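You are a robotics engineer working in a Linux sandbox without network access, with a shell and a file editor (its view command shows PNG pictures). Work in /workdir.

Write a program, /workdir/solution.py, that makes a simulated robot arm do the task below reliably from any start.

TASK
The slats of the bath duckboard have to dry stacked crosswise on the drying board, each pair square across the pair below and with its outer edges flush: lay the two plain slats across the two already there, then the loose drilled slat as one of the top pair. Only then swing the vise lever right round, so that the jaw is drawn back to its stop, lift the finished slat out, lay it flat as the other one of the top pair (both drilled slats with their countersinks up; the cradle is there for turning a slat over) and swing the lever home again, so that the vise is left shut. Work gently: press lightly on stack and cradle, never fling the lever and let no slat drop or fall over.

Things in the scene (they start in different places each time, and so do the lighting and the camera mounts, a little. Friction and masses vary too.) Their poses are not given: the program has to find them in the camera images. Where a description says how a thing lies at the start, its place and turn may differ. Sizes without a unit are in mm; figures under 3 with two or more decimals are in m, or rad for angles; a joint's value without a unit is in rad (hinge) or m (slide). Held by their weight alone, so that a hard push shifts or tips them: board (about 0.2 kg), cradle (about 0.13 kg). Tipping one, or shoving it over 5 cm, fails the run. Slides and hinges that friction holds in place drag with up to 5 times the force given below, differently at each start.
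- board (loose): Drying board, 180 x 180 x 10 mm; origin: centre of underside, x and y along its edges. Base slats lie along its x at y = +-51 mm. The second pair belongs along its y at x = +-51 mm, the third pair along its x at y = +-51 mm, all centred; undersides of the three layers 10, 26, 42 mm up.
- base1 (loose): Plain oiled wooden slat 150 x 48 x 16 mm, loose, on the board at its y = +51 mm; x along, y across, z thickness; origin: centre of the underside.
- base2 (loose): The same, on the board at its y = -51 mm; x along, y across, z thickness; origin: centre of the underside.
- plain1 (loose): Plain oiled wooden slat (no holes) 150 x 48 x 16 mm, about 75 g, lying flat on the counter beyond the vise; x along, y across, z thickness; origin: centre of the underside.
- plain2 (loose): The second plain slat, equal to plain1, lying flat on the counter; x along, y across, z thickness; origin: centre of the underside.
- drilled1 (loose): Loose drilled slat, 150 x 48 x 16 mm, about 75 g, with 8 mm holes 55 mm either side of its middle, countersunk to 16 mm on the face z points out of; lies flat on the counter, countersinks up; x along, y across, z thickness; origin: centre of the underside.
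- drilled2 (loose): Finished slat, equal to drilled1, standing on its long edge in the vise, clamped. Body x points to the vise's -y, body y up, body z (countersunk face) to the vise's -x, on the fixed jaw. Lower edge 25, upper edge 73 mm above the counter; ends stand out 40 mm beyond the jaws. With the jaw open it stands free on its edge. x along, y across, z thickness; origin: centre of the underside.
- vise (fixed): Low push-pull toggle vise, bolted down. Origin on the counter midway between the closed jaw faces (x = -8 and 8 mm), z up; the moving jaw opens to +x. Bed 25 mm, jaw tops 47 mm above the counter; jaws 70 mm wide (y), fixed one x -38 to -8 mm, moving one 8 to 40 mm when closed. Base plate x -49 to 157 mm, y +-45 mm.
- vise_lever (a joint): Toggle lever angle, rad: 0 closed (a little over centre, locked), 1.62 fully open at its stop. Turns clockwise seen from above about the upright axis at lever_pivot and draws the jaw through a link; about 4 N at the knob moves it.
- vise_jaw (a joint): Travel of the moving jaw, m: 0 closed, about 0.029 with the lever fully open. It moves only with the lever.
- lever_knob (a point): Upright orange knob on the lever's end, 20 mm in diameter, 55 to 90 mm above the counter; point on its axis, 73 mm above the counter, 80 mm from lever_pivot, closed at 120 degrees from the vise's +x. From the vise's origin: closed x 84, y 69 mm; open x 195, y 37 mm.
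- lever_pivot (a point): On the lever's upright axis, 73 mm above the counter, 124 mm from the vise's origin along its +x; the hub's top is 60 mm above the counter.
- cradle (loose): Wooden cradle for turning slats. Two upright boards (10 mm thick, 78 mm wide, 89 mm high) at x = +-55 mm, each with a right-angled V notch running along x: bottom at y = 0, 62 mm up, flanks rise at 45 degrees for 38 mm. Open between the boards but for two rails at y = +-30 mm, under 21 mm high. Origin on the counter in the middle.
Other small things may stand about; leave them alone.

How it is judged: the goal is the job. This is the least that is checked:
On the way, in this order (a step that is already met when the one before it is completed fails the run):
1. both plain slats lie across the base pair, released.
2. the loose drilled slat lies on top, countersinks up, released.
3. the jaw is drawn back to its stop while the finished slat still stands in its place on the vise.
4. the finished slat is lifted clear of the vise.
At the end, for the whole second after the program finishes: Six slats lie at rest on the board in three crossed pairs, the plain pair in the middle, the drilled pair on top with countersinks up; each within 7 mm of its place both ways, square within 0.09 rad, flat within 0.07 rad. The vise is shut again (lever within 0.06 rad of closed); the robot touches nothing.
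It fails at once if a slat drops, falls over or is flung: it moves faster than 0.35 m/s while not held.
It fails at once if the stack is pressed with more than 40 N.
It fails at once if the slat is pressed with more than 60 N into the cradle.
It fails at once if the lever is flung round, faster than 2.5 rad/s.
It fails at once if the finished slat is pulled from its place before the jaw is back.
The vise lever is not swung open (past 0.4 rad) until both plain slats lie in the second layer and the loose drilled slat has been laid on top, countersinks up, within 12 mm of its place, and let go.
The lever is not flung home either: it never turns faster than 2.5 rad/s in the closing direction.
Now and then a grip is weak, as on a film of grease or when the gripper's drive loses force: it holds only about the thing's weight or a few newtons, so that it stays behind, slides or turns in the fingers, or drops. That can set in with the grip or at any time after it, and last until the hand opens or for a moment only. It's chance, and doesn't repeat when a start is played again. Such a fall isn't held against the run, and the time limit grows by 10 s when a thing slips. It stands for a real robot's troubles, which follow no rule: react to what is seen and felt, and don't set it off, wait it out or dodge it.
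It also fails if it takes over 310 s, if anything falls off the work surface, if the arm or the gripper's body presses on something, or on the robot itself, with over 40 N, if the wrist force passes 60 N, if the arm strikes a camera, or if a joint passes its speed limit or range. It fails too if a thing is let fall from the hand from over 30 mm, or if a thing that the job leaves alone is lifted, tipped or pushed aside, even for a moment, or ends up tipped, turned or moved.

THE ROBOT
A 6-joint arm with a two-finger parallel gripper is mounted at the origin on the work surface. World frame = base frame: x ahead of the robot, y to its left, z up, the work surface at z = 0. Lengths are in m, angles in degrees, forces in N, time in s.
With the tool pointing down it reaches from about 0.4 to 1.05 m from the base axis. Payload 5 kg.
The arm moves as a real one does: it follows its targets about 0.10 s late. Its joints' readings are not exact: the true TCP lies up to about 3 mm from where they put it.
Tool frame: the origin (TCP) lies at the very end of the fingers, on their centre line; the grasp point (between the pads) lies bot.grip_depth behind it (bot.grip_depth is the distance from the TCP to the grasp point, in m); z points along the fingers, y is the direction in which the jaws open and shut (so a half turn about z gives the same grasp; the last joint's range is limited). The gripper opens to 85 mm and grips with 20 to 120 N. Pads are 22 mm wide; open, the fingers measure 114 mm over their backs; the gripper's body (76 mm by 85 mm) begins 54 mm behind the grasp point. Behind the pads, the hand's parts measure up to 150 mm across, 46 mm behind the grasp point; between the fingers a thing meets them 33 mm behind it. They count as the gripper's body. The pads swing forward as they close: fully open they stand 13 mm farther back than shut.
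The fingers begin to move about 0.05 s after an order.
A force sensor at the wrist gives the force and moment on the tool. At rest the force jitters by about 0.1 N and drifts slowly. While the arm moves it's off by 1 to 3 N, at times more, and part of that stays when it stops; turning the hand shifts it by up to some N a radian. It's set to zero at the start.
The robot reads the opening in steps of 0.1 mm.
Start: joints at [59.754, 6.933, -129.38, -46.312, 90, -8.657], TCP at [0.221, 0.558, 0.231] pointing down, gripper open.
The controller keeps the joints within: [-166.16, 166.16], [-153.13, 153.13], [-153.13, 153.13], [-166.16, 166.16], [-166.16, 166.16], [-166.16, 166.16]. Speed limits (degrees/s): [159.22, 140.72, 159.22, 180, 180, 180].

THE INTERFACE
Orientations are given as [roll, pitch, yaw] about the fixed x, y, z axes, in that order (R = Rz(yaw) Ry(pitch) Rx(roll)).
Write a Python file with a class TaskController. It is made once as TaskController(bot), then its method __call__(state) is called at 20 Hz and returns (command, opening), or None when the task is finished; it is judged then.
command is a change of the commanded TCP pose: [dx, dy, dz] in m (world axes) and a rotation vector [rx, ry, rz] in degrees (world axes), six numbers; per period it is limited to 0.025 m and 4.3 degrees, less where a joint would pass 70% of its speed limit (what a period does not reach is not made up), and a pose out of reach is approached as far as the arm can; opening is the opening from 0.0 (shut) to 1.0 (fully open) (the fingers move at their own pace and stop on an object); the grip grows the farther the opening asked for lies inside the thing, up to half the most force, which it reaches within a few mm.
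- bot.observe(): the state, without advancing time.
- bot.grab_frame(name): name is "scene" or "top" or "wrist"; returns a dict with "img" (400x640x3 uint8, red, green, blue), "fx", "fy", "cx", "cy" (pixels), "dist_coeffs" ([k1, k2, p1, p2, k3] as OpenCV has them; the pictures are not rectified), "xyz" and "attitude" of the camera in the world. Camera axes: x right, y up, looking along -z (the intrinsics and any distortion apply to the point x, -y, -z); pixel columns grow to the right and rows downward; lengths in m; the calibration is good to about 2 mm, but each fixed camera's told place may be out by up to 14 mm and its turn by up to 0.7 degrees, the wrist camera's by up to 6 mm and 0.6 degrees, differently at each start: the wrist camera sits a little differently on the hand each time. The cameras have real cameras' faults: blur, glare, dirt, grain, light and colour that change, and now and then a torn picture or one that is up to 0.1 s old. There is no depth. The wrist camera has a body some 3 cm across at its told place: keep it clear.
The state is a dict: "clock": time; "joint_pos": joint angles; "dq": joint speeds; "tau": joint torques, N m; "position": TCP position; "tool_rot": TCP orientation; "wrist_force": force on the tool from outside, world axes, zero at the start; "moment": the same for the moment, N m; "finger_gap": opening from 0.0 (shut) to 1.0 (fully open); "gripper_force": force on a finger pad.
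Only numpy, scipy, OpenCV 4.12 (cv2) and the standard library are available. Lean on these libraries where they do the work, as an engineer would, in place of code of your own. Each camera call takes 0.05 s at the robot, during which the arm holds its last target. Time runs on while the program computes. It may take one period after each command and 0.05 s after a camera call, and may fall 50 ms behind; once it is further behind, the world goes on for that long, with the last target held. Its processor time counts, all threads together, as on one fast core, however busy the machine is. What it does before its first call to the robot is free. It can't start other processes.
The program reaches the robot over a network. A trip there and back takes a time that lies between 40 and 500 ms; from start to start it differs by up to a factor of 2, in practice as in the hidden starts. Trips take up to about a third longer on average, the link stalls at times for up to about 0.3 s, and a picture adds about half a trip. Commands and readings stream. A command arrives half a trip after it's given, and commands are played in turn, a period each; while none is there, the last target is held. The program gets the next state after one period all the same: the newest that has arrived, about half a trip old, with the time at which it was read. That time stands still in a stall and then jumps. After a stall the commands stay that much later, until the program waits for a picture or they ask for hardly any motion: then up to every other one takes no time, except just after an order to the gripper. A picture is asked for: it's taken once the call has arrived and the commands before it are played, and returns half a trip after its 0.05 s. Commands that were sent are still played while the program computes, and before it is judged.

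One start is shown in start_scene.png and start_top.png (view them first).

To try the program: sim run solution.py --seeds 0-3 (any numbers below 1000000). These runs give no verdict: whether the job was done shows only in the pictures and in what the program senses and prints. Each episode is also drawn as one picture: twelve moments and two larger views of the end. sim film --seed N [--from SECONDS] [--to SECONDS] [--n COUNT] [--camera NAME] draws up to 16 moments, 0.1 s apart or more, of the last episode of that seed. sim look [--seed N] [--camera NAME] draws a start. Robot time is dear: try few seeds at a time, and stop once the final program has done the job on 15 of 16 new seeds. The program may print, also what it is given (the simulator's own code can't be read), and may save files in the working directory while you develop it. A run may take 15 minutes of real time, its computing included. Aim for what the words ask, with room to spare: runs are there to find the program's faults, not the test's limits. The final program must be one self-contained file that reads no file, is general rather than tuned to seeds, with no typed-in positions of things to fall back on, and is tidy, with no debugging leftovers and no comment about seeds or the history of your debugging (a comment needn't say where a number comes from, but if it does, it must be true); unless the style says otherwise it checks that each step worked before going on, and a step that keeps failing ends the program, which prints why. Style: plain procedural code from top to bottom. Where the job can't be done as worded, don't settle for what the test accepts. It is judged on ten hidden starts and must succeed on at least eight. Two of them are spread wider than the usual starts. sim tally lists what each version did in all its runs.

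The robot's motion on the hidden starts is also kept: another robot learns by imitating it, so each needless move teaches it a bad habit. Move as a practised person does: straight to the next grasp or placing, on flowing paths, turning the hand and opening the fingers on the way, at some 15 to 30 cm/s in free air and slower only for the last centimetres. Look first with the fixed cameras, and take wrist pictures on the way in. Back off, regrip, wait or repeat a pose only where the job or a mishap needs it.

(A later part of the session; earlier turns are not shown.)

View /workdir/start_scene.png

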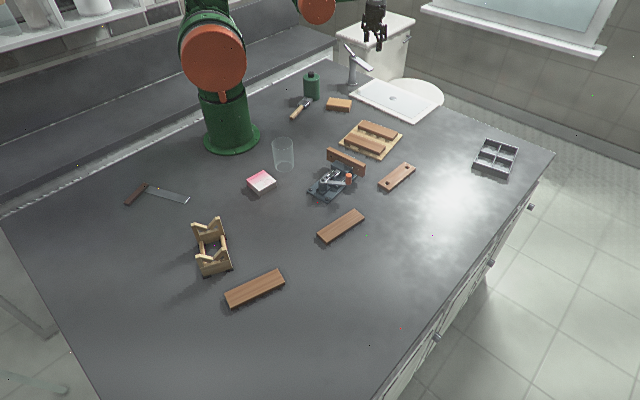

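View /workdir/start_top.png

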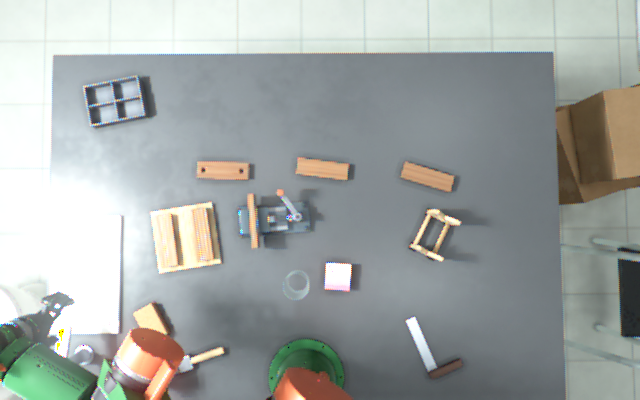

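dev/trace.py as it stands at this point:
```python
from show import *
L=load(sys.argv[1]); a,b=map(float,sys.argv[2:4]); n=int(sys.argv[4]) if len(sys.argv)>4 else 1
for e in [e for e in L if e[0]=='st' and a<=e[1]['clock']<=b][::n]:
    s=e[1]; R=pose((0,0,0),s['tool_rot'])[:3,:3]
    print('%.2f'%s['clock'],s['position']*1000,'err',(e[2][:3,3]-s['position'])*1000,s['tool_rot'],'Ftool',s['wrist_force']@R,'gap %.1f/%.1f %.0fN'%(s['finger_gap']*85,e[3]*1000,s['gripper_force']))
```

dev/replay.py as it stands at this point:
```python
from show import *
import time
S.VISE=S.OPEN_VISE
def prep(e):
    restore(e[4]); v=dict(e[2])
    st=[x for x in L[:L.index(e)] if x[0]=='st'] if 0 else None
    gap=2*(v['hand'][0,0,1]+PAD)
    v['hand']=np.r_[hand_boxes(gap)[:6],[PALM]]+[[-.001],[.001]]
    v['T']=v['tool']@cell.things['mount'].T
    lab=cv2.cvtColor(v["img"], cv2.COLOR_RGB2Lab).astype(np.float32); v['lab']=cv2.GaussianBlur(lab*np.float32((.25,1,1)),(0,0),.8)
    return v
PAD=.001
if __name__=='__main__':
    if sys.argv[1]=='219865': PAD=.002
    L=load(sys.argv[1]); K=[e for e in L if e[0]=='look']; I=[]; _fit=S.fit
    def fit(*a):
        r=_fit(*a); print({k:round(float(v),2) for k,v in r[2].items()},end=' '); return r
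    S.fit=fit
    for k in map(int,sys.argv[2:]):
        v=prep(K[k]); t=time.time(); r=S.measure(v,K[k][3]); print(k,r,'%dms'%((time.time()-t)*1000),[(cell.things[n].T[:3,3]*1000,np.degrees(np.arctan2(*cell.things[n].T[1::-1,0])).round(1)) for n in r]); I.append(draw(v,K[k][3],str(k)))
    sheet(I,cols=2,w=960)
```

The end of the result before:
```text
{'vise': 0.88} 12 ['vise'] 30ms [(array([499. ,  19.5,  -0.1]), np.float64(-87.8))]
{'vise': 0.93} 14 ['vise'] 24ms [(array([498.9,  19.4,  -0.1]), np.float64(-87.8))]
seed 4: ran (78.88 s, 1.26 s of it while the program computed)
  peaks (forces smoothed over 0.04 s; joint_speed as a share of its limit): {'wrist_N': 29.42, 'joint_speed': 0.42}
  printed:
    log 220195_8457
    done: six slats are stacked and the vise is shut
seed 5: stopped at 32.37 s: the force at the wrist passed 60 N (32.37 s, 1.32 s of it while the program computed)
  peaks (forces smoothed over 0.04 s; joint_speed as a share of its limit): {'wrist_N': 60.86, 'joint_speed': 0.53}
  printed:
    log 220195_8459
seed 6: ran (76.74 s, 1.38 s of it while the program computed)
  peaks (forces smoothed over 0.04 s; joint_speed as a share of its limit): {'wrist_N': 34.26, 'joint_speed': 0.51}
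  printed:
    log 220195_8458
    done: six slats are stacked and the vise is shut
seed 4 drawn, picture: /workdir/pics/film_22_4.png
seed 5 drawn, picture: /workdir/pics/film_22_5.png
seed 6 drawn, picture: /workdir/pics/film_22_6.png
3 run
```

```bash
cd /workdir/dev; python3 show.py 220195_8457; python3 show.py 220195_8458;  python3 show.py 220195_8459; python3 trace.py 220195_8459 29.5 33 2
```

View /workdir/m.png

View /workdir/pics/film_22_4.png

```text
0 5.0 [{'slat 3': 1.0}] 39ms mount [-0.  -1.  -3.8] [ 0.   0.1 -0. ] sd [3.3 3.2 1.8] Fmax 4
1 7.2 [{'slat 3': 1.0}] 3ms mount [-0.2 -0.8 -5.4] [ 0.1  0.  -0. ] sd [1.  1.8 1. ] Fmax 2
2 9.5 [{'board': 0.99, 'slat 3': 0.94}] 31ms mount [-0.3 -0.8 -5.4] [ 0.2  0.  -0. ] sd [0.8 1.8 0.9] Fmax 8
   11.8 feel True reached 1.7 mm
3 12.3 [{'slat 3': 1.0, 'board': 0.96}] 14ms mount [-0.6 -0.8 -5.5] [ 0.2  0.  -0. ] sd [0.8 1.3 0.8] Fmax 17
   12.3 slat 3 off [-0.7  0.4 -0.1] rot [  0.   0. 180.]
4 16.3 [{'slat 1': 1.0}] 27ms mount [-0.6 -0.8 -5.4] [ 0.2  0.  -0. ] sd [0.8 1.3 0.7] Fmax 17
5 18.3 [{'slat 1': 1.0}] 4ms mount [-0.7 -0.8 -5.8] [ 0.2  0.1 -0. ] sd [0.7 1.2 0.6] Fmax 1
6 22.5 [{'board': 0.93, 'slat 1': 1.0, 'slat 3': 0.97}] 15ms mount [-0.7 -0.9 -5.9] [ 0.3 -0.  -0.1] sd [0.6 1.2 0.6] Fmax 9
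   24.7 feel True reached 1.7 mm
7 25.3 [{'slat 1': 1.0, 'board': 0.97, 'slat 3': 1.0}] 15ms mount [-0.8 -0.9 -5.9] [ 0.2  0.  -0.1] sd [0.5 1.  0.6] Fmax 15
   25.3 slat 1 off [-0.8  0.7 -0.6] rot [1.000e-01 3.000e-01 1.799e+02]
8 28.5 [{'slat 2': 1.0}] 23ms mount [-0.9 -0.9 -5.6] [ 0.3 -0.  -0.1] sd [0.5 1.  0.5] Fmax 14
9 30.4 [{'slat 2': 1.0}] 3ms mount [-0.8 -0.8 -5.6] [ 0.3 -0.  -0.1] sd [0.5 1.  0.5] Fmax 1
10 34.1 [{'board': 0.88, 'slat 2': 0.9, 'slat 1': 0.96, 'slat 3': 0.96}] 19ms mount [-1.6 -0.8 -5.5] [ 0.2  0.  -0.1] sd [0.5 0.8 0.5] Fmax 8
   35.8 feel True reached -0.4 mm
11 36.4 [{'slat 2': 0.9, 'board': 0.89, 'slat 1': 0.97, 'slat 3': 0.0}, {'slat 2': 0.9, 'board': 0.89, 'slat 1': 0.97}] 35ms mount [-1.7 -0.8 -5.4] [ 0.2 -0.  -0.1] sd [0.4 0.7 0.4] Fmax 10
   36.4 slat 2 off [ 0.5 -0.7  1.5] rot [ -0.2  -0.4 180. ]
12 39.5 [{'vise': 0.91}] 23ms mount [-1.6 -0.8 -5.4] [ 0.2  0.  -0.2] sd [0.4 0.7 0.4] Fmax 5
   45.8 feel True reached 2.6 mm
13 46.4 [{'knob': 0.89}] 7ms mount [-1.7 -0.8 -5.5] [ 0.2 -0.  -0.2] sd [0.4 0.7 0.4] Fmax 27
14 48.7 [{'finished slat': 0.85}] 3ms mount [-1.7 -0.8 -5.4] [ 0.2  0.  -0.2] sd [0.4 0.7 0.4] Fmax 23
15 50.6 [{'finished slat': 0.98}] 7ms mount [-1.7 -0.8 -5.4] [ 0.2  0.  -0.2] sd [0.4 0.7 0.4] Fmax 3
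16 53.7 [{'cradle': 0.92, 'finished slat': 1.0}] 35ms mount [-1.5 -0.9 -5.3] [ 0.2 -0.  -0.2] sd [0.4 0.6 0.4] Fmax 11
   56.2 feel True reached 2.3 mm
   56.3 finished slat off [-104.4  705.8   34.1] rot [ 44.9   0.1 -40.8]
17 59.0 [{'finished slat': 0.98}] 4ms mount [-1.6 -0.9 -5.2] [ 0.2 -0.  -0.2] sd [0.4 0.6 0.4] Fmax 18
18 61.0 [{'finished slat': 0.97}] 6ms mount [-1.6 -0.9 -5.3] [ 0.2 -0.  -0.2] sd [0.4 0.6 0.4] Fmax 5
19 64.9 [{'board': 1.0, 'finished slat': 1.0, 'slat 1': 0.96, 'slat 2': 0.91, 'slat 3': 1.0}] 23ms mount [-1.6 -0.9 -5.3] [ 0.2 -0.  -0.2] sd [0.4 0.6 0.4] Fmax 8
   66.7 feel True reached 0.1 mm
20 67.2 [{'finished slat': 0.93, 'board': 1.0, 'slat 1': 1.0, 'slat 2': 0.9, 'slat 3': 0.0}, {'finished slat': 0.93, 'board': 1.0, 'slat 1': 1.0, 'slat 2': 0.9}] 47ms mount [-1.7 -0.9 -5.3] [ 0.2 -0.  -0.2] sd [0.3 0.6 0.4] Fmax 7
   67.2 finished slat off [-0.1  1.6 -1. ] rot [-0.2 -0.3 -0. ]
21 70.3 [{'knob': 0.91}] 4ms mount [-1.7 -0.9 -5.4] [ 0.2 -0.  -0.2] sd [0.3 0.6 0.4] Fmax 10
   75.8 feel True reached 1.1 mm
22 76.4 [{'knob': 0.6}] 7ms mount [-1.7 -0.9 -5.4] [ 0.2 -0.  -0.2] sd [0.3 0.6 0.4] Fmax 30
0 5.6 [{'slat 3': 0.82}] 31ms mount [-0.  -0.4  3. ] [ 0.2  0.  -0. ] sd [3.3 3.2 1.9] Fmax 2
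1 7.8 [{'slat 3': 0.89}] 4ms mount [ 0.4 -2.8  2.2] [0.2 0.1 0.1] sd [1.  1.8 1.2] Fmax 2
2 11.5 [{'board': 0.95, 'slat 3': 0.86}] 35ms mount [ 0.3 -2.7  2.2] [0.2 0.1 0.2] sd [0.9 1.8 1. ] Fmax 10
   13.8 feel True reached 1.6 mm
3 14.4 [{'slat 3': 0.87, 'board': 0.76}] 11ms mount [-0.4 -2.9  2.3] [0.2 0.  0.3] sd [0.8 1.3 0.8] Fmax 27
   14.4 slat 3 off [ 1.8  0.  -0.1] rot [-0.  -0.1 -0.6]
4 18.4 [{'slat 1': 1.0}] 27ms mount [-0.6 -3.   2.7] [ 0.2 -0.   0.2] sd [0.8 1.3 0.8] Fmax 4
5 20.5 [{'slat 1': 1.0}] 7ms mount [-0.6 -2.8  2.4] [0.3 0.  0.2] sd [0.7 1.2 0.7] Fmax 2
6 24.6 [{'board': 0.94, 'slat 1': 1.0, 'slat 3': 0.97}] 12ms mount [-0.5 -3.1  2.5] [ 0.3 -0.1  0.1] sd [0.6 1.2 0.6] Fmax 9
   26.8 feel True reached 1.3 mm
7 27.3 [{'slat 1': 1.0, 'board': 0.95, 'slat 3': 0.96}] 19ms mount [-0.5 -3.1  2.5] [ 0.2 -0.1  0. ] sd [0.5 1.  0.6] Fmax 19
   27.3 slat 1 off [ 0.7 -0.8 -0.4] rot [ 0.  -0.2 -0.1]
8 29.6 [{'slat 2': 1.0}] 23ms mount [-0.6 -3.   2.9] [ 0.3 -0.1  0. ] sd [0.5 1.  0.6] Fmax 2
9 31.4 [{'slat 2': 1.0}] 5ms mount [-0.5 -3.   2.9] [ 0.3 -0.1  0. ] sd [0.5 0.9 0.5] Fmax 2
10 34.0 [{'board': 0.99, 'slat 2': 0.97, 'slat 1': 0.98, 'slat 3': 0.94}] 19ms mount [-0.7 -3.1  3. ] [ 0.2 -0.2 -0. ] sd [0.4 0.8 0.5] Fmax 9
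   35.7 feel True reached -0.3 mm
11 36.2 [{'slat 2': 1.0, 'board': 0.95, 'slat 1': 0.88, 'slat 3': 0.0}, {'slat 2': 1.0, 'board': 0.95, 'slat 1': 0.88}] 32ms mount [-0.7 -3.1  3.1] [ 0.2 -0.2  0. ] sd [0.4 0.7 0.4] Fmax 10
   36.2 slat 2 off [0.6 0.5 1.6] rot [-0.2 -0.1 -0. ]
12 39.6 [{'vise': 0.91}] 27ms mount [-0.7 -3.1  3.1] [ 0.2 -0.2  0. ] sd [0.4 0.7 0.4] Fmax 3
   45.4 feel True reached 2.3 mm
13 46.0 [{'knob': 0.63}] 3ms mount [-0.5 -3.1  3.2] [ 0.2 -0.2  0. ] sd [0.4 0.7 0.4] Fmax 26
14 48.2 [{'finished slat': 0.84}] 7ms mount [-0.5 -3.1  3.3] [ 0.2 -0.2  0. ] sd [0.4 0.7 0.4] Fmax 5
15 50.0 [{'finished slat': 0.9}] 7ms mount [-0.5 -3.   3.3] [ 0.2 -0.1 -0. ] sd [0.4 0.6 0.4] Fmax 3
16 52.6 [{'cradle': 0.93, 'finished slat': 0.98}] 31ms mount [-0.3 -3.   3.4] [ 0.2 -0.1 -0. ] sd [0.4 0.6 0.4] Fmax 11
   55.0 feel True reached 2.3 mm
   55.0 finished slat off [  86.7 -650.7   34.1] rot [4.500e+01 1.000e-01 1.382e+02]
17 57.7 [{'finished slat': 0.98}] 7ms mount [-0.4 -3.   3.5] [ 0.2 -0.2 -0. ] sd [0.4 0.6 0.4] Fmax 12
18 59.5 [{'finished slat': 1.0}] 4ms mount [-0.4 -3.   3.4] [ 0.2 -0.1 -0.1] sd [0.4 0.6 0.4] Fmax 5
19 63.2 [{'board': 0.9, 'finished slat': 0.94, 'slat 1': 0.96, 'slat 2': 0.97, 'slat 3': 0.88}] 23ms mount [-0.4 -3.   3.4] [ 0.2 -0.1 -0.1] sd [0.3 0.6 0.4] Fmax 9
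   64.9 feel True reached 0.2 mm
20 65.4 [{'finished slat': 0.98, 'board': 0.96, 'slat 1': 0.94, 'slat 2': 1.0, 'slat 3': 0.0}, {'finished slat': 0.98, 'board': 0.96, 'slat 1': 0.94, 'slat 2': 1.0}] 46ms mount [-0.5 -3.   3.4] [ 0.2 -0.1 -0.1] sd [0.3 0.6 0.4] Fmax 21
   65.4 finished slat off [0.4 0.2 0.7] rot [ 1.0e-01  1.0e-01 -1.8e+02]
21 69.0 [{'knob': 0.8}] 3ms mount [-0.4 -3.   3.4] [ 0.2 -0.1 -0.1] sd [0.3 0.6 0.4] Fmax 5
   73.8 feel True reached 1.1 mm
22 74.4 [{'knob': 0.8}] 3ms mount [-0.4 -3.   3.4] [ 0.2 -0.1 -0.1] sd [0.3 0.6 0.3] Fmax 36
0 4.9 [{'slat 2': 1.0}] 34ms mount [-0.8 -0.  -2. ] [-0. -0. -0.] sd [3.3 3.2 1.7] Fmax 3
1 7.0 [{'slat 2': 0.94}] 3ms mount [-0.6 -2.8 -3.4] [ 0.  -0.   0.2] sd [1.  1.8 1.1] Fmax 1
2 9.2 [{'board': 0.99, 'slat 2': 0.72}] 35ms mount [-0.7 -2.6 -3.4] [0.  0.  0.3] sd [0.9 1.8 0.9] Fmax 8
   11.4 feel True reached 1.9 mm
3 11.9 [{'slat 2': 1.0, 'board': 0.93}] 11ms mount [-0.6 -2.5 -3.6] [0.1 0.1 0.3] sd [0.7 1.3 0.8] Fmax 22
   11.9 slat 2 off [-0.2 -0.6 -1.2] rot [ 0.1  0.1 -0.2]
4 15.1 [{'slat 3': 0.86}] 23ms mount [-0.6 -2.5 -3.6] [0.1 0.1 0.3] sd [0.7 1.3 0.7] Fmax 2
5 17.2 [{'slat 3': 0.95}] 4ms mount [-0.8 -2.5 -3.9] [0.1 0.1 0.3] sd [0.7 1.2 0.7] Fmax 2
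6 20.8 [{'board': 0.91, 'slat 3': 0.92, 'slat 2': 0.78}] 15ms mount [-0.8 -2.8 -3.8] [ 0.1 -0.1  0.4] sd [0.6 1.1 0.6] Fmax 15
   23.1 feel True reached 2.0 mm
7 23.6 [{'slat 3': 0.96, 'board': 0.99, 'slat 2': 0.87}] 15ms mount [-0.9 -2.8 -3.9] [ 0.1 -0.   0.3] sd [0.5 1.  0.6] Fmax 15
   23.6 slat 3 off [ 0.5 -0.8 -0.8] rot [0.1 0.2 0. ]
8 26.2 [{'slat 1': 1.0}] 26ms mount [-1.  -2.8 -3.6] [ 0.1 -0.   0.3] sd [0.5 1.  0.6] Fmax 1
9 28.2 [{'slat 1': 1.0}] 4ms mount [-0.9 -2.6 -3.5] [ 0.1 -0.   0.3] sd [0.5 0.9 0.5] Fmax 2
10 31.4 [{'board': 0.85, 'slat 1': 0.59, 'slat 2': 0.95, 'slat 3': 1.0}] 19ms mount [-3.2 -2.4 -3.4] [-0.1  0.1  0.3] sd [0.5 0.8 0.5] Fmax 12
29.50 [564.3 -21.5 107.1] err [-18.7  66.8  10.4] [179.5  -0.   81.1] Ftool [-0.2 -0.1  0.5] gap 46.0/38.0 61N
29.60 [560.1  -4.5 115.6] err [-21.2  76.9   2. ] [179.4  -0.1  77. ] Ftool [-0.9  0.9 -0.4] gap 46.0/38.0 61N
29.70 [554.6  17.5 120.5] err [-22.4  82.1  -3.6] [179.5  -0.1  71.7] Ftool [-0.3 -0.1  1. ] gap 46.0/38.0 61N
29.80 [547.9  43.4 122.3] err [-22.5  83.2  -6.3] [179.6  -0.2  65.5] Ftool [-0.5 -1.2  1.4] gap 46.0/38.0 61N
29.90 [540.5  70.9 121.5] err [-21.8  82.8  -6.7] [179.7  -0.2  59.1] Ftool [-0.7 -0.2 -0.3] gap 47.6/38.0 8N
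30.00 [533.4  98.3 120.3] err [-21.4  82.6  -7. ] [179.8  -0.2  52.6] Ftool [ 1.6  0.5 -0.1] gap 45.2/38.0 61N
30.10 [527.1 123.9 119.5] err [-21.9  84.   -7.8] [179.8  -0.2  46.5] Ftool [ 1.1 -0.  -0.6] gap 45.2/38.0 61N
30.20 [520.1 150.3 118.1] err [-21.6  84.7  -8.1] [179.9  -0.2  39.9] Ftool [ 0.5 -0.2 -0.2] gap 45.2/38.0 61N
30.31 [511.6 179.6 115.7] err [-19.7  82.3  -7.3] [180.   -0.1  32.8] Ftool [0.5 1.1 0.1] gap 45.2/38.0 61N
30.40 [505.3 204.5 114.1] err [-19.4  81.3  -7.1] [180.   -0.1  26.8] Ftool [-0.2 -0.9  1.2] gap 45.2/38.0 61N
30.48 [500.  227.2 112.9] err [-18.8  77.8  -7. ] [-180.    -0.2   21.3] Ftool [0.5 1.1 0.6] gap 45.2/38.0 61N
30.59 [493.1 256.3 111.4] err [-15.5  62.9  -6.4] [-180.    -0.2   14.3] Ftool [ 1.9 -0.1 -1.1] gap 45.2/38.0 61N
30.69 [486.9 281.2 109.8] err [-11.6  47.3  -5.4] [-180.    -0.2    8.4] Ftool [ 1.9 -0.7 -0.1] gap 45.2/38.0 61N
30.79 [481.9 301.7 108.5] err [-7.6 31.2 -4.3] [-179.9   -0.2    3.7] Ftool [ 1.7 -0.1  0.4] gap 45.2/38.0 61N
30.89 [478.1 317.  107.4] err [-4.1 16.6 -3.3] [-179.9   -0.2    0. ] Ftool [1.3 0.3 0.4] gap 45.2/38.0 61N
31.00 [475.5 327.8 106.8] err [-1.4  5.8 -2.7] [-179.9   -0.2   -2.6] Ftool [ 1.1 -0.   0.2] gap 45.2/38.0 61N
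31.09 [474.4 332.5 106.5] err [-0.3  1.1 -2.7] [-179.9   -0.2   -3.7] Ftool [ 1.2 -0.   0.6] gap 45.2/38.0 61N
31.48 [474.2 333.6 104.9] err [-0.1 -0.4 -3.5] [-180.    -0.1   -4.4] Ftool [1.6 0.4 0.6] gap 45.2/38.0 61N
31.58 [474.3 333.6 104.7] err [-0.  -1.  -8.9] [-180.    -0.1   -4.4] Ftool [1.5 0.7 0.9] gap 45.2/38.0 61N
31.68 [474.2 333.6 104.3] err [  0.1  -1.5 -16.5] [-180.    -0.1   -4.4] Ftool [1.5 0.7 0.9] gap 45.2/38.0 61N
31.78 [474.7 333.8 103.4] err [ -0.2  -2.3 -24.7] [-179.9   -0.2   -4.4] Ftool [1.3 0.9 0.5] gap 45.2/38.0 61N
31.88 [475.2 333.7  99. ] err [ -0.6  -2.7 -30.4] [-179.9   -0.3   -4.4] Ftool [1.4 0.4 0.1] gap 45.2/38.0 61N
31.98 [474.9 332.8  90. ] err [ -0.2  -2.3 -30.9] [-180.    -0.3   -4.4] Ftool [2.  0.6 0.4] gap 45.2/38.0 61N
32.08 [474.2 331.7  78.9] err [  0.5  -1.2 -26.2] [179.9  -0.1  -4.4] Ftool [1.2 0.8 1. ] gap 45.2/38.0 61N
32.18 [473.8 330.8  67.8] err [  0.9  -0.4 -18.7] [179.8  -0.   -4.4] Ftool [1.3 0.4 1.4] gap 45.2/38.0 61N
32.27 [473.5 330.2  58.1] err [  1.3   0.3 -11. ] [179.8   0.   -4.4] Ftool [2.  0.  1.2] gap 45.2/38.0 61N
```

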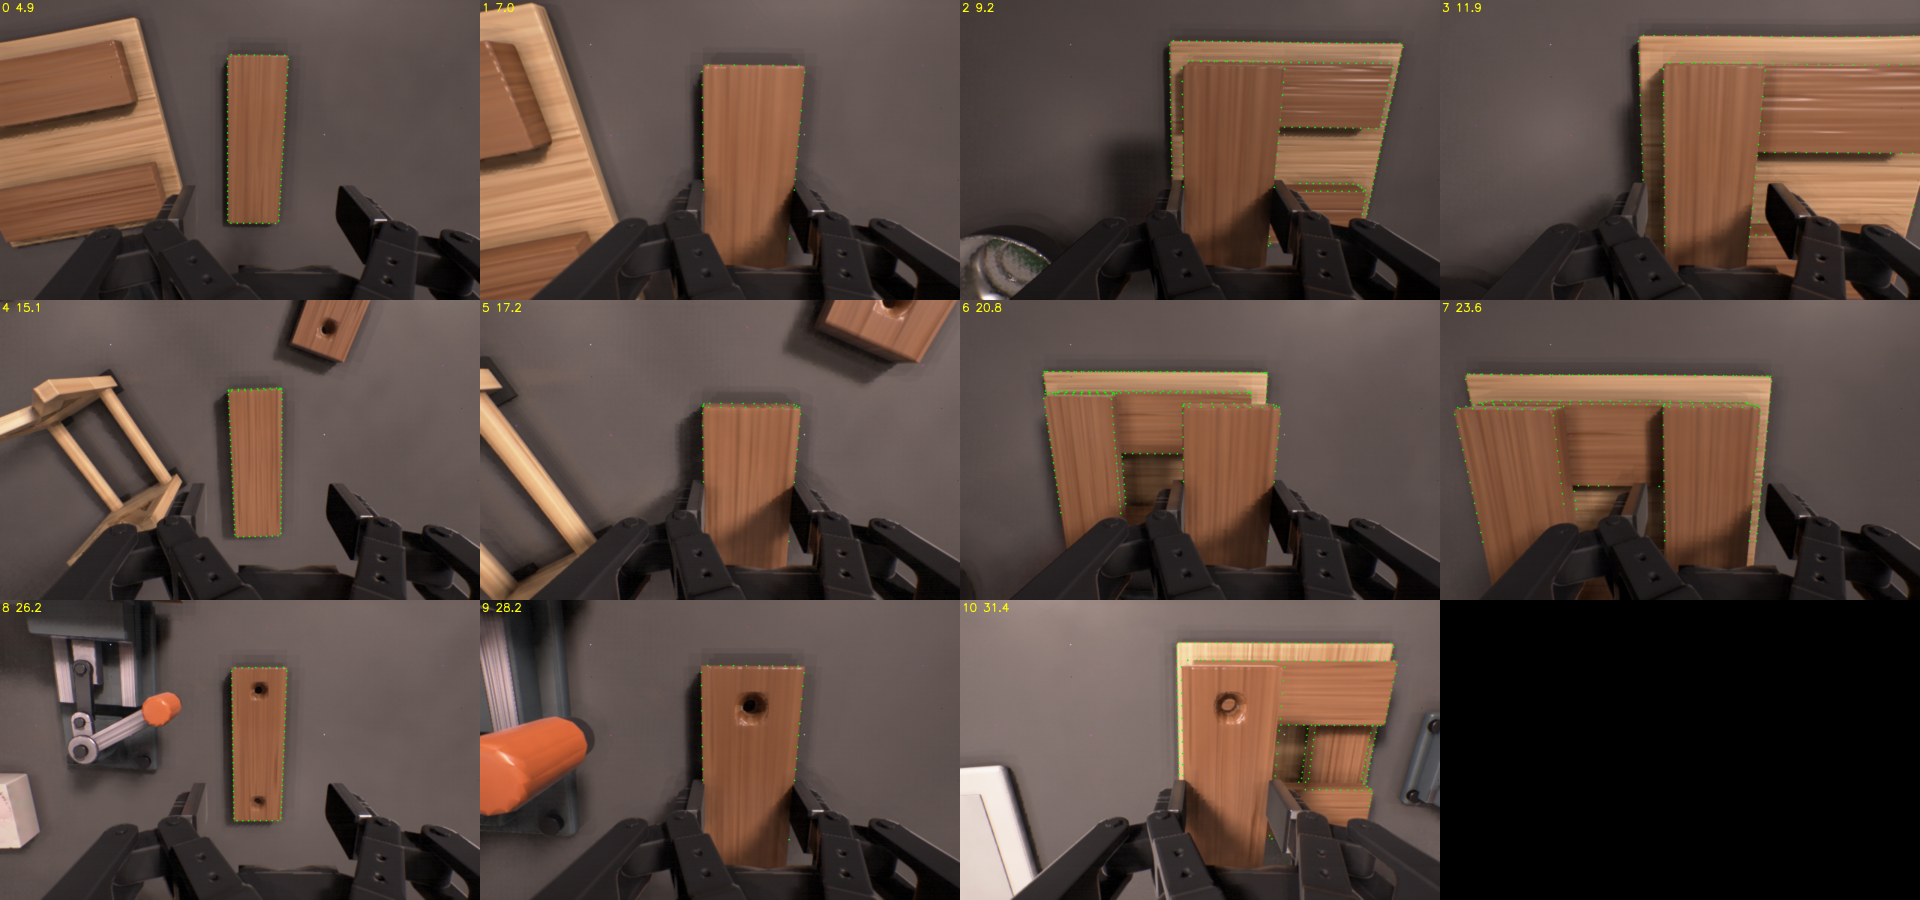

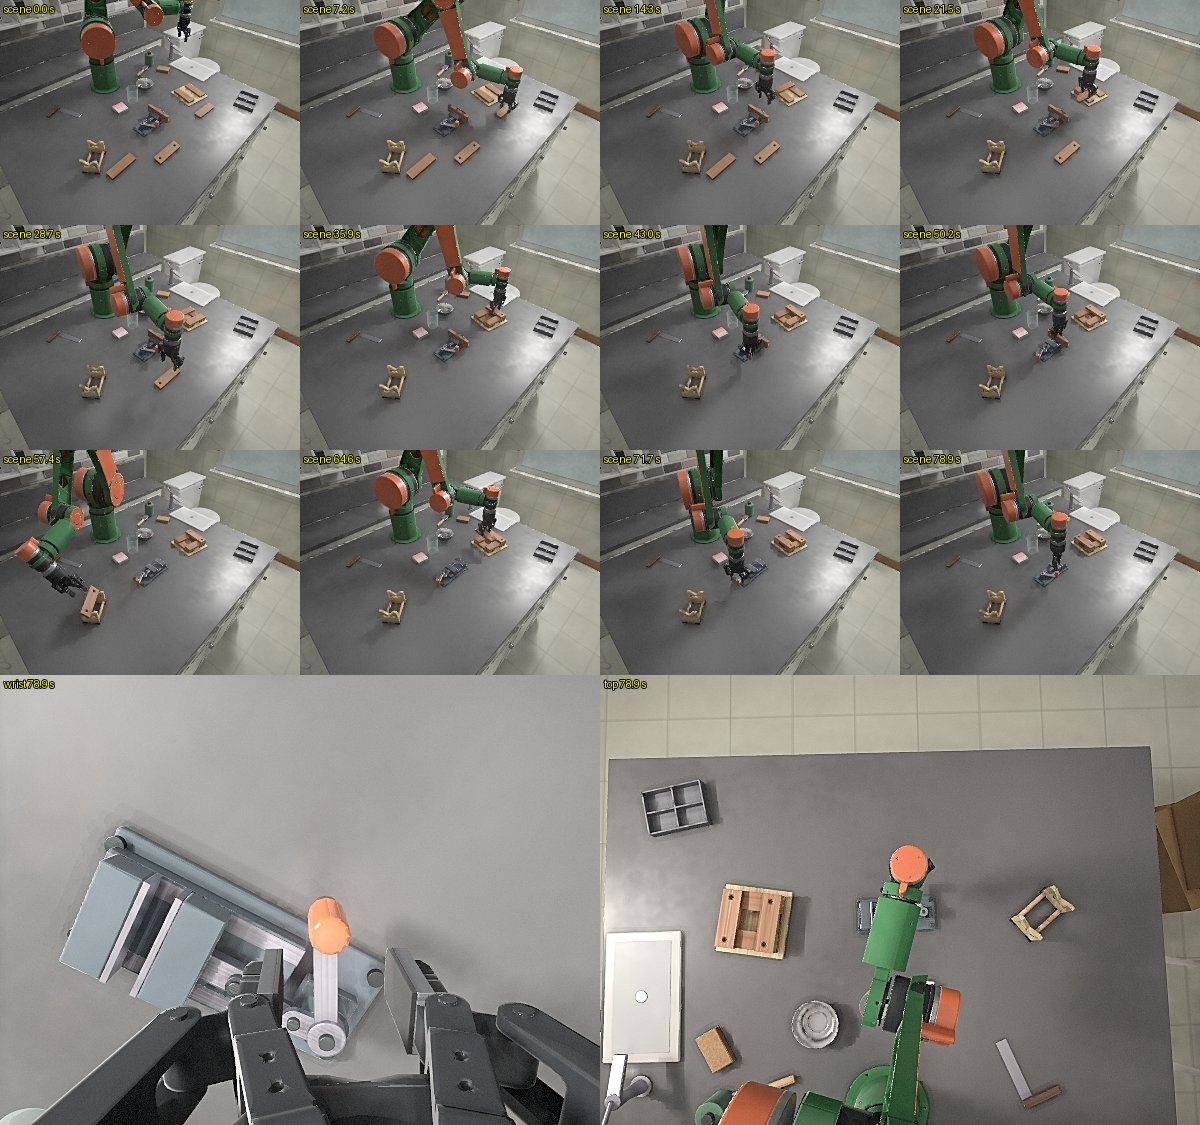

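```bash
cd /workdir/dev; cat > t7.py <<'E'
from replay import *
I=[]
for id in ('220195_8457','220195_8458','220195_8459'):
  L=load(id); K=[e for e in L if e[0]=='look']
  for k,e in enumerate(K):
    h=[n for n in e[3] if e[4][0][n]['held']]
    if h and len(e[3])>1:
        out=[]
        for loose in (0,1):
            v=prep(e); t=cell.things[h[0]]; T0=t.T.copy(); w=SLAT_W if abs(T0[2,2])>.7 else SLAT_T
            if loose: doubt(h[0],in_hand_spread(w,3,3,3))
            d,P,sh=fit(v,h,np.zeros(len(cell.P))); t.T=nudged(T0,d[t.rows]); out.append('%s %.2f'%(d[t.rows]*[1e3,1e3,1e3,57,57,57],sh[h[0]]))
            if id[-1]=='9' and k==10: I.append(draw(v,h,''))
        print(id,k,h,w,*out)
sheet(I,cols=2,w=960)
E
python3 t7.py; python3 trace.py 220195_8458 42 46 2;python3 trace.py 220195_8458 72.6 74.4 1; python3 trace.py 220195_8458 12.7 14.4
```

View /workdir/m.png

```text
220195_8457 2 ['slat 3'] 0.048 [-0.3  0.  -0.1  0.   0.2  0. ] 0.94 [ 5.6  0.  -0.3 -0.   0.4  0.1] 0.88
220195_8457 6 ['slat 1'] 0.048 [-0.4  0.  -0.3  0.   0.4 -0. ] 1.00 [-0.4 -0.  -1.   0.   0.4 -0.1] 1.00
220195_8457 10 ['slat 2'] 0.048 [ 0.9  0.  -0.  -0.   0.  -0. ] 0.90 [ 0.9  0.  -0.1 -0.  -0.1 -0. ] 0.90
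220195_8457 16 ['finished slat'] 0.016 [ 0.3 -0.1  0.   0.   0.1  0.2] 1.00 [ 0.2 -0.7  0.  -0.   0.   0.2] 1.00
220195_8457 19 ['finished slat'] 0.048 [-0.2 -0.   0.1  0.   0.3 -0. ] 1.00 [-0.2 -0.  -0.1  0.   0.7  0. ] 1.00
220195_8458 2 ['slat 3'] 0.048 [ 0.1 -0.  -0.1  0.   0.5 -0. ] 0.86 [-0.1 -0.  -0.7 -0.   0.9 -0.1] 0.94
220195_8458 6 ['slat 1'] 0.048 [-0.2  0.  -0.2  0.   0.1  0. ] 1.00 [-0.2 -0.  -0.9  0.  -0.4  0.1] 1.00
220195_8458 10 ['slat 2'] 0.048 [ 0.  0. -0.  0.  0.  0.] 0.97 [ 0.   0.  -0.2  0.  -0.1  0. ] 0.97
220195_8458 16 ['finished slat'] 0.016 [ 0.3  0.   0.  -0.   0.   0.3] 0.98 [ 0.3  0.3  0.  -0.   0.   0.5] 0.98
220195_8458 19 ['finished slat'] 0.048 [ 0.3 -0.  -0.2 -0.  -0.2  0. ] 0.94 [ 0.3  0.  -0.5 -0.  -0.2 -0. ] 0.94
220195_8459 2 ['slat 2'] 0.048 [ 1.5  0.  -0.2  0.   0.2 -0. ] 0.72 [ 1.5 -0.1 -1.8  0.  -0.  -0.1] 0.94
220195_8459 6 ['slat 3'] 0.048 [-0.1 -0.  -0.2  0.   0.5 -0. ] 0.95 [-0.2 -0.1 -0.8  0.   0.8 -0.1] 0.97
220195_8459 10 ['slat 1'] 0.048 [ 2.4 -0.1 -0.1  0.   0.2 -0. ] 0.58 [ 2.4  0.  -2.6  0.   1.   0. ] 0.84
42.03 [ 633.4 -103.1   69.4] err [  4.6 -15.5  -1. ] [180.   -0.1  23.7] Ftool [-6.1  2.7 -1. ] gap 19.3/19.0 16N
42.13 [ 635.3 -107.8   69.4] err [  3.8 -17.5  -1. ] [180.   -0.1  20.1] Ftool [-6.   2.9 -2.2] gap 19.3/19.0 16N
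42.23 [ 637.2 -113.5   69.4] err [  2.5 -18.4  -1. ] [180.   -0.1  15.8] Ftool [-5.5  2.5 -2. ] gap 19.3/19.0 16N
42.33 [ 638.8 -120.    69.4] err [  0.8 -18.7  -1. ] [-180.    -0.1   11.1] Ftool [-5.2  2.1 -3.2] gap 19.3/19.0 16N
42.42 [ 639.8 -126.2   69.4] err [ -0.7 -19.2  -1. ] [-180.    -0.1    6.7] Ftool [-4.7  1.4 -3.7] gap 19.3/19.0 16N
42.53 [ 640.4 -133.4   69.4] err [ -2.4 -18.6  -1.1] [-180.    -0.2    1.4] Ftool [-3.3  2.1 -2. ] gap 19.3/19.0 16N
42.63 [ 640.3 -140.2   69.5] err [ -3.9 -18.4  -1.1] [-180.    -0.2   -3.4] Ftool [-1.9  3.1 -1.7] gap 19.3/19.0 16N
42.73 [ 639.7 -146.3   69.5] err [ -5.6 -18.7  -1.1] [-180.    -0.2   -7.8] Ftool [ 0.7  2.1 -0.3] gap 19.3/19.0 16N
42.83 [ 638.6 -152.9   69.5] err [ -7.2 -18.2  -1.1] [-179.9   -0.2  -12.6] Ftool [2.4 2.7 1.4] gap 19.3/19.0 16N
42.92 [ 636.9 -159.5   69.5] err [ -8.8 -17.5  -1.1] [-179.9   -0.1  -17.5] Ftool [-3.4  3.2 -0.5] gap 19.3/19.0 16N
43.03 [ 634.8 -166.4   69.3] err [-10.5 -16.2  -0.8] [-179.9   -0.1  -22.7] Ftool [-13.7   0.8 -13.1] gap 19.3/19.0 17N
43.13 [ 632.2 -172.4   69.2] err [-12.3 -15.3  -0.5] [-179.9   -0.1  -27.5] Ftool [-17.5   1.2 -19.6] gap 19.3/19.0 18N
43.23 [ 628.9 -178.2   69.2] err [-13.7 -14.3  -0.4] [-179.9   -0.1  -32.4] Ftool [-12.    1.6 -14.1] gap 19.3/19.0 18N
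43.33 [ 625.1 -183.7   69.3] err [-14.8 -13.1  -0.4] [-179.9   -0.1  -37.2] Ftool [-1.1  2.1 -5. ] gap 19.3/19.0 17N
43.43 [ 620.7 -189.    69.5] err [-14.9 -11.3  -0.6] [-179.9   -0.1  -42.1] Ftool [8.6 0.8 5.8] gap 19.3/19.0 16N
43.53 [ 615.9 -194.    69.6] err [-13.8  -9.   -0.8] [-179.9   -0.1  -46.9] Ftool [14.4  0.7 12.3] gap 19.3/19.0 15N
43.59 [ 612.9 -196.7   69.6] err [-13.6  -8.2  -0.9] [-179.9   -0.1  -49.7] Ftool [15.4  0.4 12.4] gap 19.3/19.0 15N
43.59 [ 612.9 -196.7   69.6] err [-15.4  -9.4  -1.1] [-179.9   -0.1  -49.7] Ftool [15.4  0.4 12.4] gap 19.3/19.0 15N
43.83 [ 603.4 -203.9   69.5] err [-6.6 -2.7 -1.1] [-179.9   -0.1  -57.7] Ftool [14.4 -0.6  8.3] gap 19.3/19.0 15N
43.93 [ 602.8 -204.4   69.5] err [-6.1 -2.4 -1.2] [-179.9   -0.1  -58.6] Ftool [9.8 0.3 9.7] gap 19.3/19.0 15N
44.03 [ 601.1 -205.5   69.4] err [-4.4 -1.3 -1.1] [-179.9   -0.1  -60.5] Ftool [6.9 2.  0.1] gap 19.3/19.0 16N
44.13 [ 599.  -206.7   69.4] err [-2.3 -0.1 -1.1] [-179.9   -0.1  -61.9] Ftool [11.1  1.1 -1. ] gap 19.3/19.0 16N
44.23 [ 597.9 -207.3   69.4] err [-1.6  0.3 -1.1] [-179.9   -0.1  -62.5] Ftool [9.8 0.2 2. ] gap 19.3/19.0 16N
44.33 [ 597.8 -207.4   69.4] err [-2.   0.1 -1.1] [-179.9   -0.1  -62.7] Ftool [7.7 0.5 1.9] gap 19.3/19.0 16N
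44.43 [ 597.8 -207.4   69.4] err [-2.3  0.  -1.1] [-179.9   -0.1  -62.7] Ftool [7.4 0.7 2.5] gap 19.3/19.0 16N
44.53 [ 597.6 -207.5   69.4] err [-2.3 -0.  -1.1] [-179.9   -0.1  -62.7] Ftool [10.5 -0.1  0.7] gap 19.3/19.0 16N
44.62 [ 597.2 -207.7   69.4] err [-2.3  0.  -1.1] [-179.9   -0.1  -62.7] Ftool [ 9.9 -0.9 -0.1] gap 19.3/19.0 16N
44.73 [ 596.9 -207.8   69.4] err [-2.3 -0.  -1.1] [-179.9   -0.1  -62.8] Ftool [10.8 -2.   1.7] gap 19.3/19.0 16N
44.83 [ 596.7 -208.    69.4] err [-2.3  0.  -1.1] [-179.9   -0.1  -62.8] Ftool [10.7 -2.3  2.1] gap 19.3/19.0 16N
44.93 [ 596.3 -208.1   69.4] err [-2.3  0.  -1.1] [-179.9   -0.1  -62.8] Ftool [10.9 -3.   2.1] gap 19.3/19.0 16N
45.03 [ 596.  -208.3   69.4] err [-2.3 -0.  -1.1] [-179.9   -0.1  -62.8] Ftool [10.9 -3.6  2.6] gap 19.3/19.0 16N
45.12 [ 595.8 -208.4   69.4] err [-2.3 -0.  -1.1] [-179.9   -0.1  -62.8] Ftool [11.  -3.9  2.4] gap 19.3/19.0 16N
45.23 [ 595.5 -208.5   69.4] err [-2.3 -0.  -1.1] [-179.9   -0.1  -62.8] Ftool [10.3 -4.   2.2] gap 19.3/19.0 16N
45.33 [ 595.2 -208.6   69.4] err [-2.3 -0.1 -1.1] [-179.9   -0.1  -62.8] Ftool [ 9.8 -4.1  1.8] gap 19.3/19.0 16N
45.43 [ 595.1 -208.6   69.5] err [-0.9  0.6 -1.2] [-179.9   -0.1  -62.8] Ftool [12.1 -9.9  6.6] gap 19.3/40.0 16N
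45.53 [ 595.  -208.7   69.5] err [-0.8  0.6 -1.2] [-179.9   -0.1  -62.8] Ftool [ 14.4 -13.2   8.5] gap 19.3/40.0 16N
45.62 [ 595.  -208.7   69.6] err [-0.8  0.6 -1.2] [-179.8   -0.1  -62.8] Ftool [ 15.7 -14.4  10. ] gap 19.3/40.0 16N
46.00 [ 594.7 -208.2   69.1] err [-0.5  0.2 -0. ] [-179.9   -0.   -62.7] Ftool [ 2.9  1.5 -0.2] gap 40.0/40.0 0N
72.60 [ 638.8 -126.7   69.3] err [-5.5 18.1  0.3] [180.   -0.1   7.2] Ftool [-11.6   1.8  -8.5] gap 19.3/19.0 16N
72.65 [ 638.3 -123.4   69.4] err [-5.9 17.   0.2] [180.   -0.1   9.6] Ftool [-5.2  0.7 -1.9] gap 19.3/19.0 16N
72.69 [ 637.7 -120.6   69.5] err [-6.1 16.1  0.2] [180.   -0.1  11.7] Ftool [-0.4  1.5  3.1] gap 19.3/19.0 15N
72.75 [ 636.7 -116.6   69.5] err [-5.9 13.8  0.1] [-180.    -0.1   14.5] Ftool [3.7 1.9 7.9] gap 19.3/19.0 15N
72.79 [ 636.  -113.9   69.6] err [-5.7 12.5 -0. ] [-179.9   -0.1   16.4] Ftool [ 6.4  2.7 10.5] gap 19.3/19.0 15N
72.85 [ 634.8 -110.4   69.6] err [-5.1 10.1 -0.1] [-179.9   -0.1   18.8] Ftool [ 8.9  2.9 13.6] gap 19.3/19.0 15N
72.90 [ 633.9 -107.9   69.6] err [-4.5  8.4 -0.2] [-179.9   -0.1   20.7] Ftool [ 9.7  3.3 14.1] gap 19.3/19.0 15N
72.94 [ 633.1 -106.    69.6] err [-4.   7.1 -0.3] [-179.9   -0.1   22.1] Ftool [ 9.1  3.1 13.9] gap 19.3/19.0 15N
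73.00 [ 632.2 -103.8   69.6] err [-3.2  5.1 -0.4] [-179.9   -0.1   23.9] Ftool [ 9.   3.2 12.9] gap 19.3/19.0 15N
73.04 [ 631.6 -102.5   69.6] err [-2.6  4.  -0.4] [-179.9   -0.1   24.9] Ftool [ 7.7  3.2 11.8] gap 19.3/19.0 15N
73.10 [ 631.  -101.    69.6] err [-2.   2.5 -0.4] [-179.9   -0.1   26.1] Ftool [6.7 3.1 9.8] gap 19.3/19.0 15N
73.13 [ 630.7 -100.4   69.5] err [-1.7  1.9 -0.4] [-179.9   -0.1   26.6] Ftool [5.7 2.5 8.3] gap 19.3/19.0 15N
73.20 [630.3 -99.5  69.5] err [-1.4  1.2 -0.3] [-179.9   -0.1   27.4] Ftool [2.9 2.6 5.5] gap 19.3/19.0 16N
73.23 [630.1 -99.2  69.5] err [-1.3  1.1 -0.3] [-179.9   -0.1   27.7] Ftool [2.7 2.6 5.1] gap 19.3/19.0 16N
73.30 [629.9 -98.8  69.5] err [-1.3  0.9 -0.3] [-179.9   -0.1   27.9] Ftool [3.5 2.3 5.2] gap 19.3/19.0 16N
73.35 [629.8 -98.6  69.5] err [-1.3  1.  -0.4] [-179.9   -0.1   28. ] Ftool [5.  2.6 6. ] gap 19.3/19.0 16N
73.39 [629.7 -98.5  69.5] err [-1.3  1.1 -0.4] [-179.9   -0.1   28.1] Ftool [5.9 2.8 7.3] gap 19.3/19.0 16N
73.45 [629.6 -98.4  69.6] err [-1.3  1.2 -0.4] [-179.9   -0.1   28.1] Ftool [6.7 3.3 9.1] gap 19.3/19.0 15N
73.50 [629.5 -98.2  69.6] err [-1.4  1.2 -0.4] [-179.9   -0.1   28.1] Ftool [6.8 4.  9.9] gap 19.3/19.0 15N
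73.54 [629.4 -98.   69.6] err [-1.4  1.2 -0.4] [-179.9   -0.1   28.1] Ftool [7.1 4.1 9.5] gap 19.3/19.0 15N
73.59 [629.3 -97.8  69.6] err [-1.4  1.2 -0.4] [-179.9   -0.1   28.1] Ftool [ 7.3  4.6 10.1] gap 19.3/19.0 15N
73.63 [629.2 -97.6  69.6] err [-1.4  1.3 -0.4] [-179.9   -0.1   28.1] Ftool [ 7.7  5.  10.2] gap 19.3/19.0 15N
73.70 [629.1 -97.4  69.6] err [-1.4  1.2 -0.4] [-179.9   -0.1   28.1] Ftool [ 6.9  6.1 10.2] gap 19.3/19.0 15N
73.73 [629.  -97.3  69.6] err [-0.9  0.4 -0.4] [-179.9   -0.1   28.2] Ftool [ 8.3 11.  12.3] gap 19.3/19.0 15N
73.80 [629.  -97.2  69.7] err [-0.9  0.3 -0.5] [-180.    -0.1   28.2] Ftool [11.5 14.7 17.2] gap 19.3/40.0 15N
73.84 [628.9 -97.2  69.7] err [-0.8  0.3 -0.6] [-180.    -0.1   28.2] Ftool [12.7 17.2 19.1] gap 19.3/40.0 15N
73.90 [628.9 -97.2  69.8] err [-0.8  0.2 -0.6] [-180.    -0.1   28.2] Ftool [14.4 20.1 21.4] gap 19.3/40.0 15N
73.95 [628.9 -97.1  69.8] err [-0.8  0.2 -0.7] [180.   -0.1  28.1] Ftool [15.6 21.9 23.2] gap 19.3/40.0 15N
73.99 [628.9 -97.1  69.8] err [-0.8  0.2 -0.7] [180.   -0.1  28.1] Ftool [15.8 21.7 23.2] gap 19.3/40.0 15N
74.05 [628.8 -97.1  69.9] err [-0.7  0.2 -0.5] [180.   -0.1  28.1] Ftool [ 0.6  1.2 -0.2] gap 26.4/40.0 0N
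12.74 [340.2 419.7  36.9] err [-1.6 -1.5 -6.2] [179.7  -0.8  87.9] Ftool [ 0.  -1.2  0.5] gap 46.1/38.0 61N
12.79 [339.6 419.2  34.1] err [-0.9 -1.  -3.4] [179.9  -0.7  87.9] Ftool [-0.  -1.4  0.6] gap 46.1/38.0 61N
12.83 [339.  418.6  32.1] err [-0.3 -0.4 -1.7] [180.   -0.6  87.9] Ftool [ 0.3 -1.3  1.2] gap 46.1/38.0 61N
12.89 [338.3 418.   30.3] err [ 0.3  0.2 -0.1] [-179.9   -0.5   87.9] Ftool [ 0.3 -1.1  1. ] gap 46.1/38.0 61N
12.94 [338.1 417.9  29.7] err [0.5 0.3 0.2] [-179.9   -0.5   87.9] Ftool [ 0.3 -0.8  0.4] gap 46.1/38.0 61N
12.98 [338.2 417.9  29.9] err [ 0.5  0.3 -0.2] [-179.9   -0.5   87.9] Ftool [ 0.2 -0.8  0.5] gap 46.1/38.0 61N
13.04 [338.4 418.1  30.3] err [ 0.3  0.1 -0.9] [-179.9   -0.6   87.9] Ftool [-0.  -0.8  1.2] gap 46.1/38.0 61N
13.09 [338.6 418.3  30.8] err [ 0.  -0.1 -1.6] [-180.    -0.6   87.9] Ftool [ 0.1 -0.5  0.6] gap 46.1/38.0 61N
13.14 [338.8 418.5  31.1] err [-0.2 -0.3 -2. ] [180.   -0.6  87.9] Ftool [ 0.4 -0.6  0.7] gap 46.1/38.0 61N
13.19 [339.  418.7  31.3] err [-0.4 -0.5 -2.2] [179.9  -0.7  87.9] Ftool [ 0.3 -0.8  0.9] gap 46.1/38.0 61N
13.24 [339.3 418.9  31.5] err [-0.6 -0.7 -2.4] [179.9  -0.7  87.9] Ftool [ 0.1 -0.5  0.7] gap 46.1/38.0 61N
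13.28 [339.4 419.   31.4] err [-0.7 -0.8 -2.3] [179.9  -0.7  87.9] Ftool [-0.1 -0.6  0.6] gap 46.1/38.0 61N
13.34 [339.4 419.   31. ] err [-0.7 -0.8 -2. ] [179.9  -0.7  87.9] Ftool [-0.1 -0.2  0.8] gap 46.1/38.0 61N
13.39 [339.2 418.9  30.5] err [-0.6 -0.6 -1.7] [179.9  -0.7  87.9] Ftool [ 0.  -0.7  0.9] gap 46.1/38.0 61N
13.43 [339.1 418.7  30. ] err [-0.4 -0.5 -1.5] [179.9  -0.7  87.9] Ftool [ 0.1 -1.   0.3] gap 46.1/38.0 61N
13.49 [338.9 418.5  29.6] err [-0.2 -0.3 -1.3] [180.   -0.6  87.9] Ftool [ 0.4 -0.4 -0.1] gap 46.1/38.0 61N
13.54 [338.8 418.5  29.4] err [-0.1 -0.3 -1.4] [180.   -0.6  87.9] Ftool [ 0.2 -0.6 -0.6] gap 46.1/38.0 61N
13.58 [338.8 418.5  29.5] err [-0.1 -0.3 -1.7] [180.   -0.6  87.9] Ftool [-0.  -1.  -0.7] gap 46.1/38.0 61N
13.63 [338.8 418.5  29.5] err [-0.2 -0.3 -2. ] [180.   -0.6  87.9] Ftool [-0.3 -0.7 -0.5] gap 46.1/38.0 61N
13.69 [338.9 418.6  29.5] err [-0.2 -0.3 -2. ] [180.   -0.6  87.9] Ftool [-0.3 -1.  -0.5] gap 46.1/38.0 61N
13.74 [338.9 418.6  29.4] err [-0.3 -0.4 -2. ] [180.   -0.7  87.9] Ftool [-0.2 -0.8 -0.9] gap 46.1/38.0 62N
13.79 [339.  418.6  29.1] err [-0.3 -0.4 -0.5] [179.9  -0.7  87.9] Ftool [ -2.   -2.1 -10. ] gap 46.1/38.0 63N
13.84 [339.2 418.9  29.1] err [-0.5 -0.7 -0.5] [179.9  -0.7  87.9] Ftool [ -1.8  -2.6 -16.1] gap 46.1/66.0 63N
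13.88 [339.3 419.1  29.1] err [-0.7 -0.9 -0.5] [179.9  -0.7  87.9] Ftool [ -2.5  -3.1 -21.1] gap 46.1/66.0 64N
13.94 [339.6 419.3  29. ] err [-0.9 -1.1 -0.4] [179.9  -0.8  87.9] Ftool [ -2.5  -3.9 -25.5] gap 46.1/66.0 64N
13.99 [339.7 419.4  29. ] err [-1.  -1.2 -0.4] [179.8  -0.8  87.9] Ftool [ -2.6  -3.8 -27. ] gap 46.1/66.0 64N
14.03 [339.7 419.4  29.1] err [-1.  -1.2 -0.5] [179.8  -0.8  87.9] Ftool [ -1.4  -3.  -19.8] gap 46.1/66.0 64N
14.09 [339.4 419.1  28.8] err [-0.7 -0.9  0. ] [179.9  -0.7  87.9] Ftool [ 0.1 -0.7  0.1] gap 52.0/66.0 0N
```

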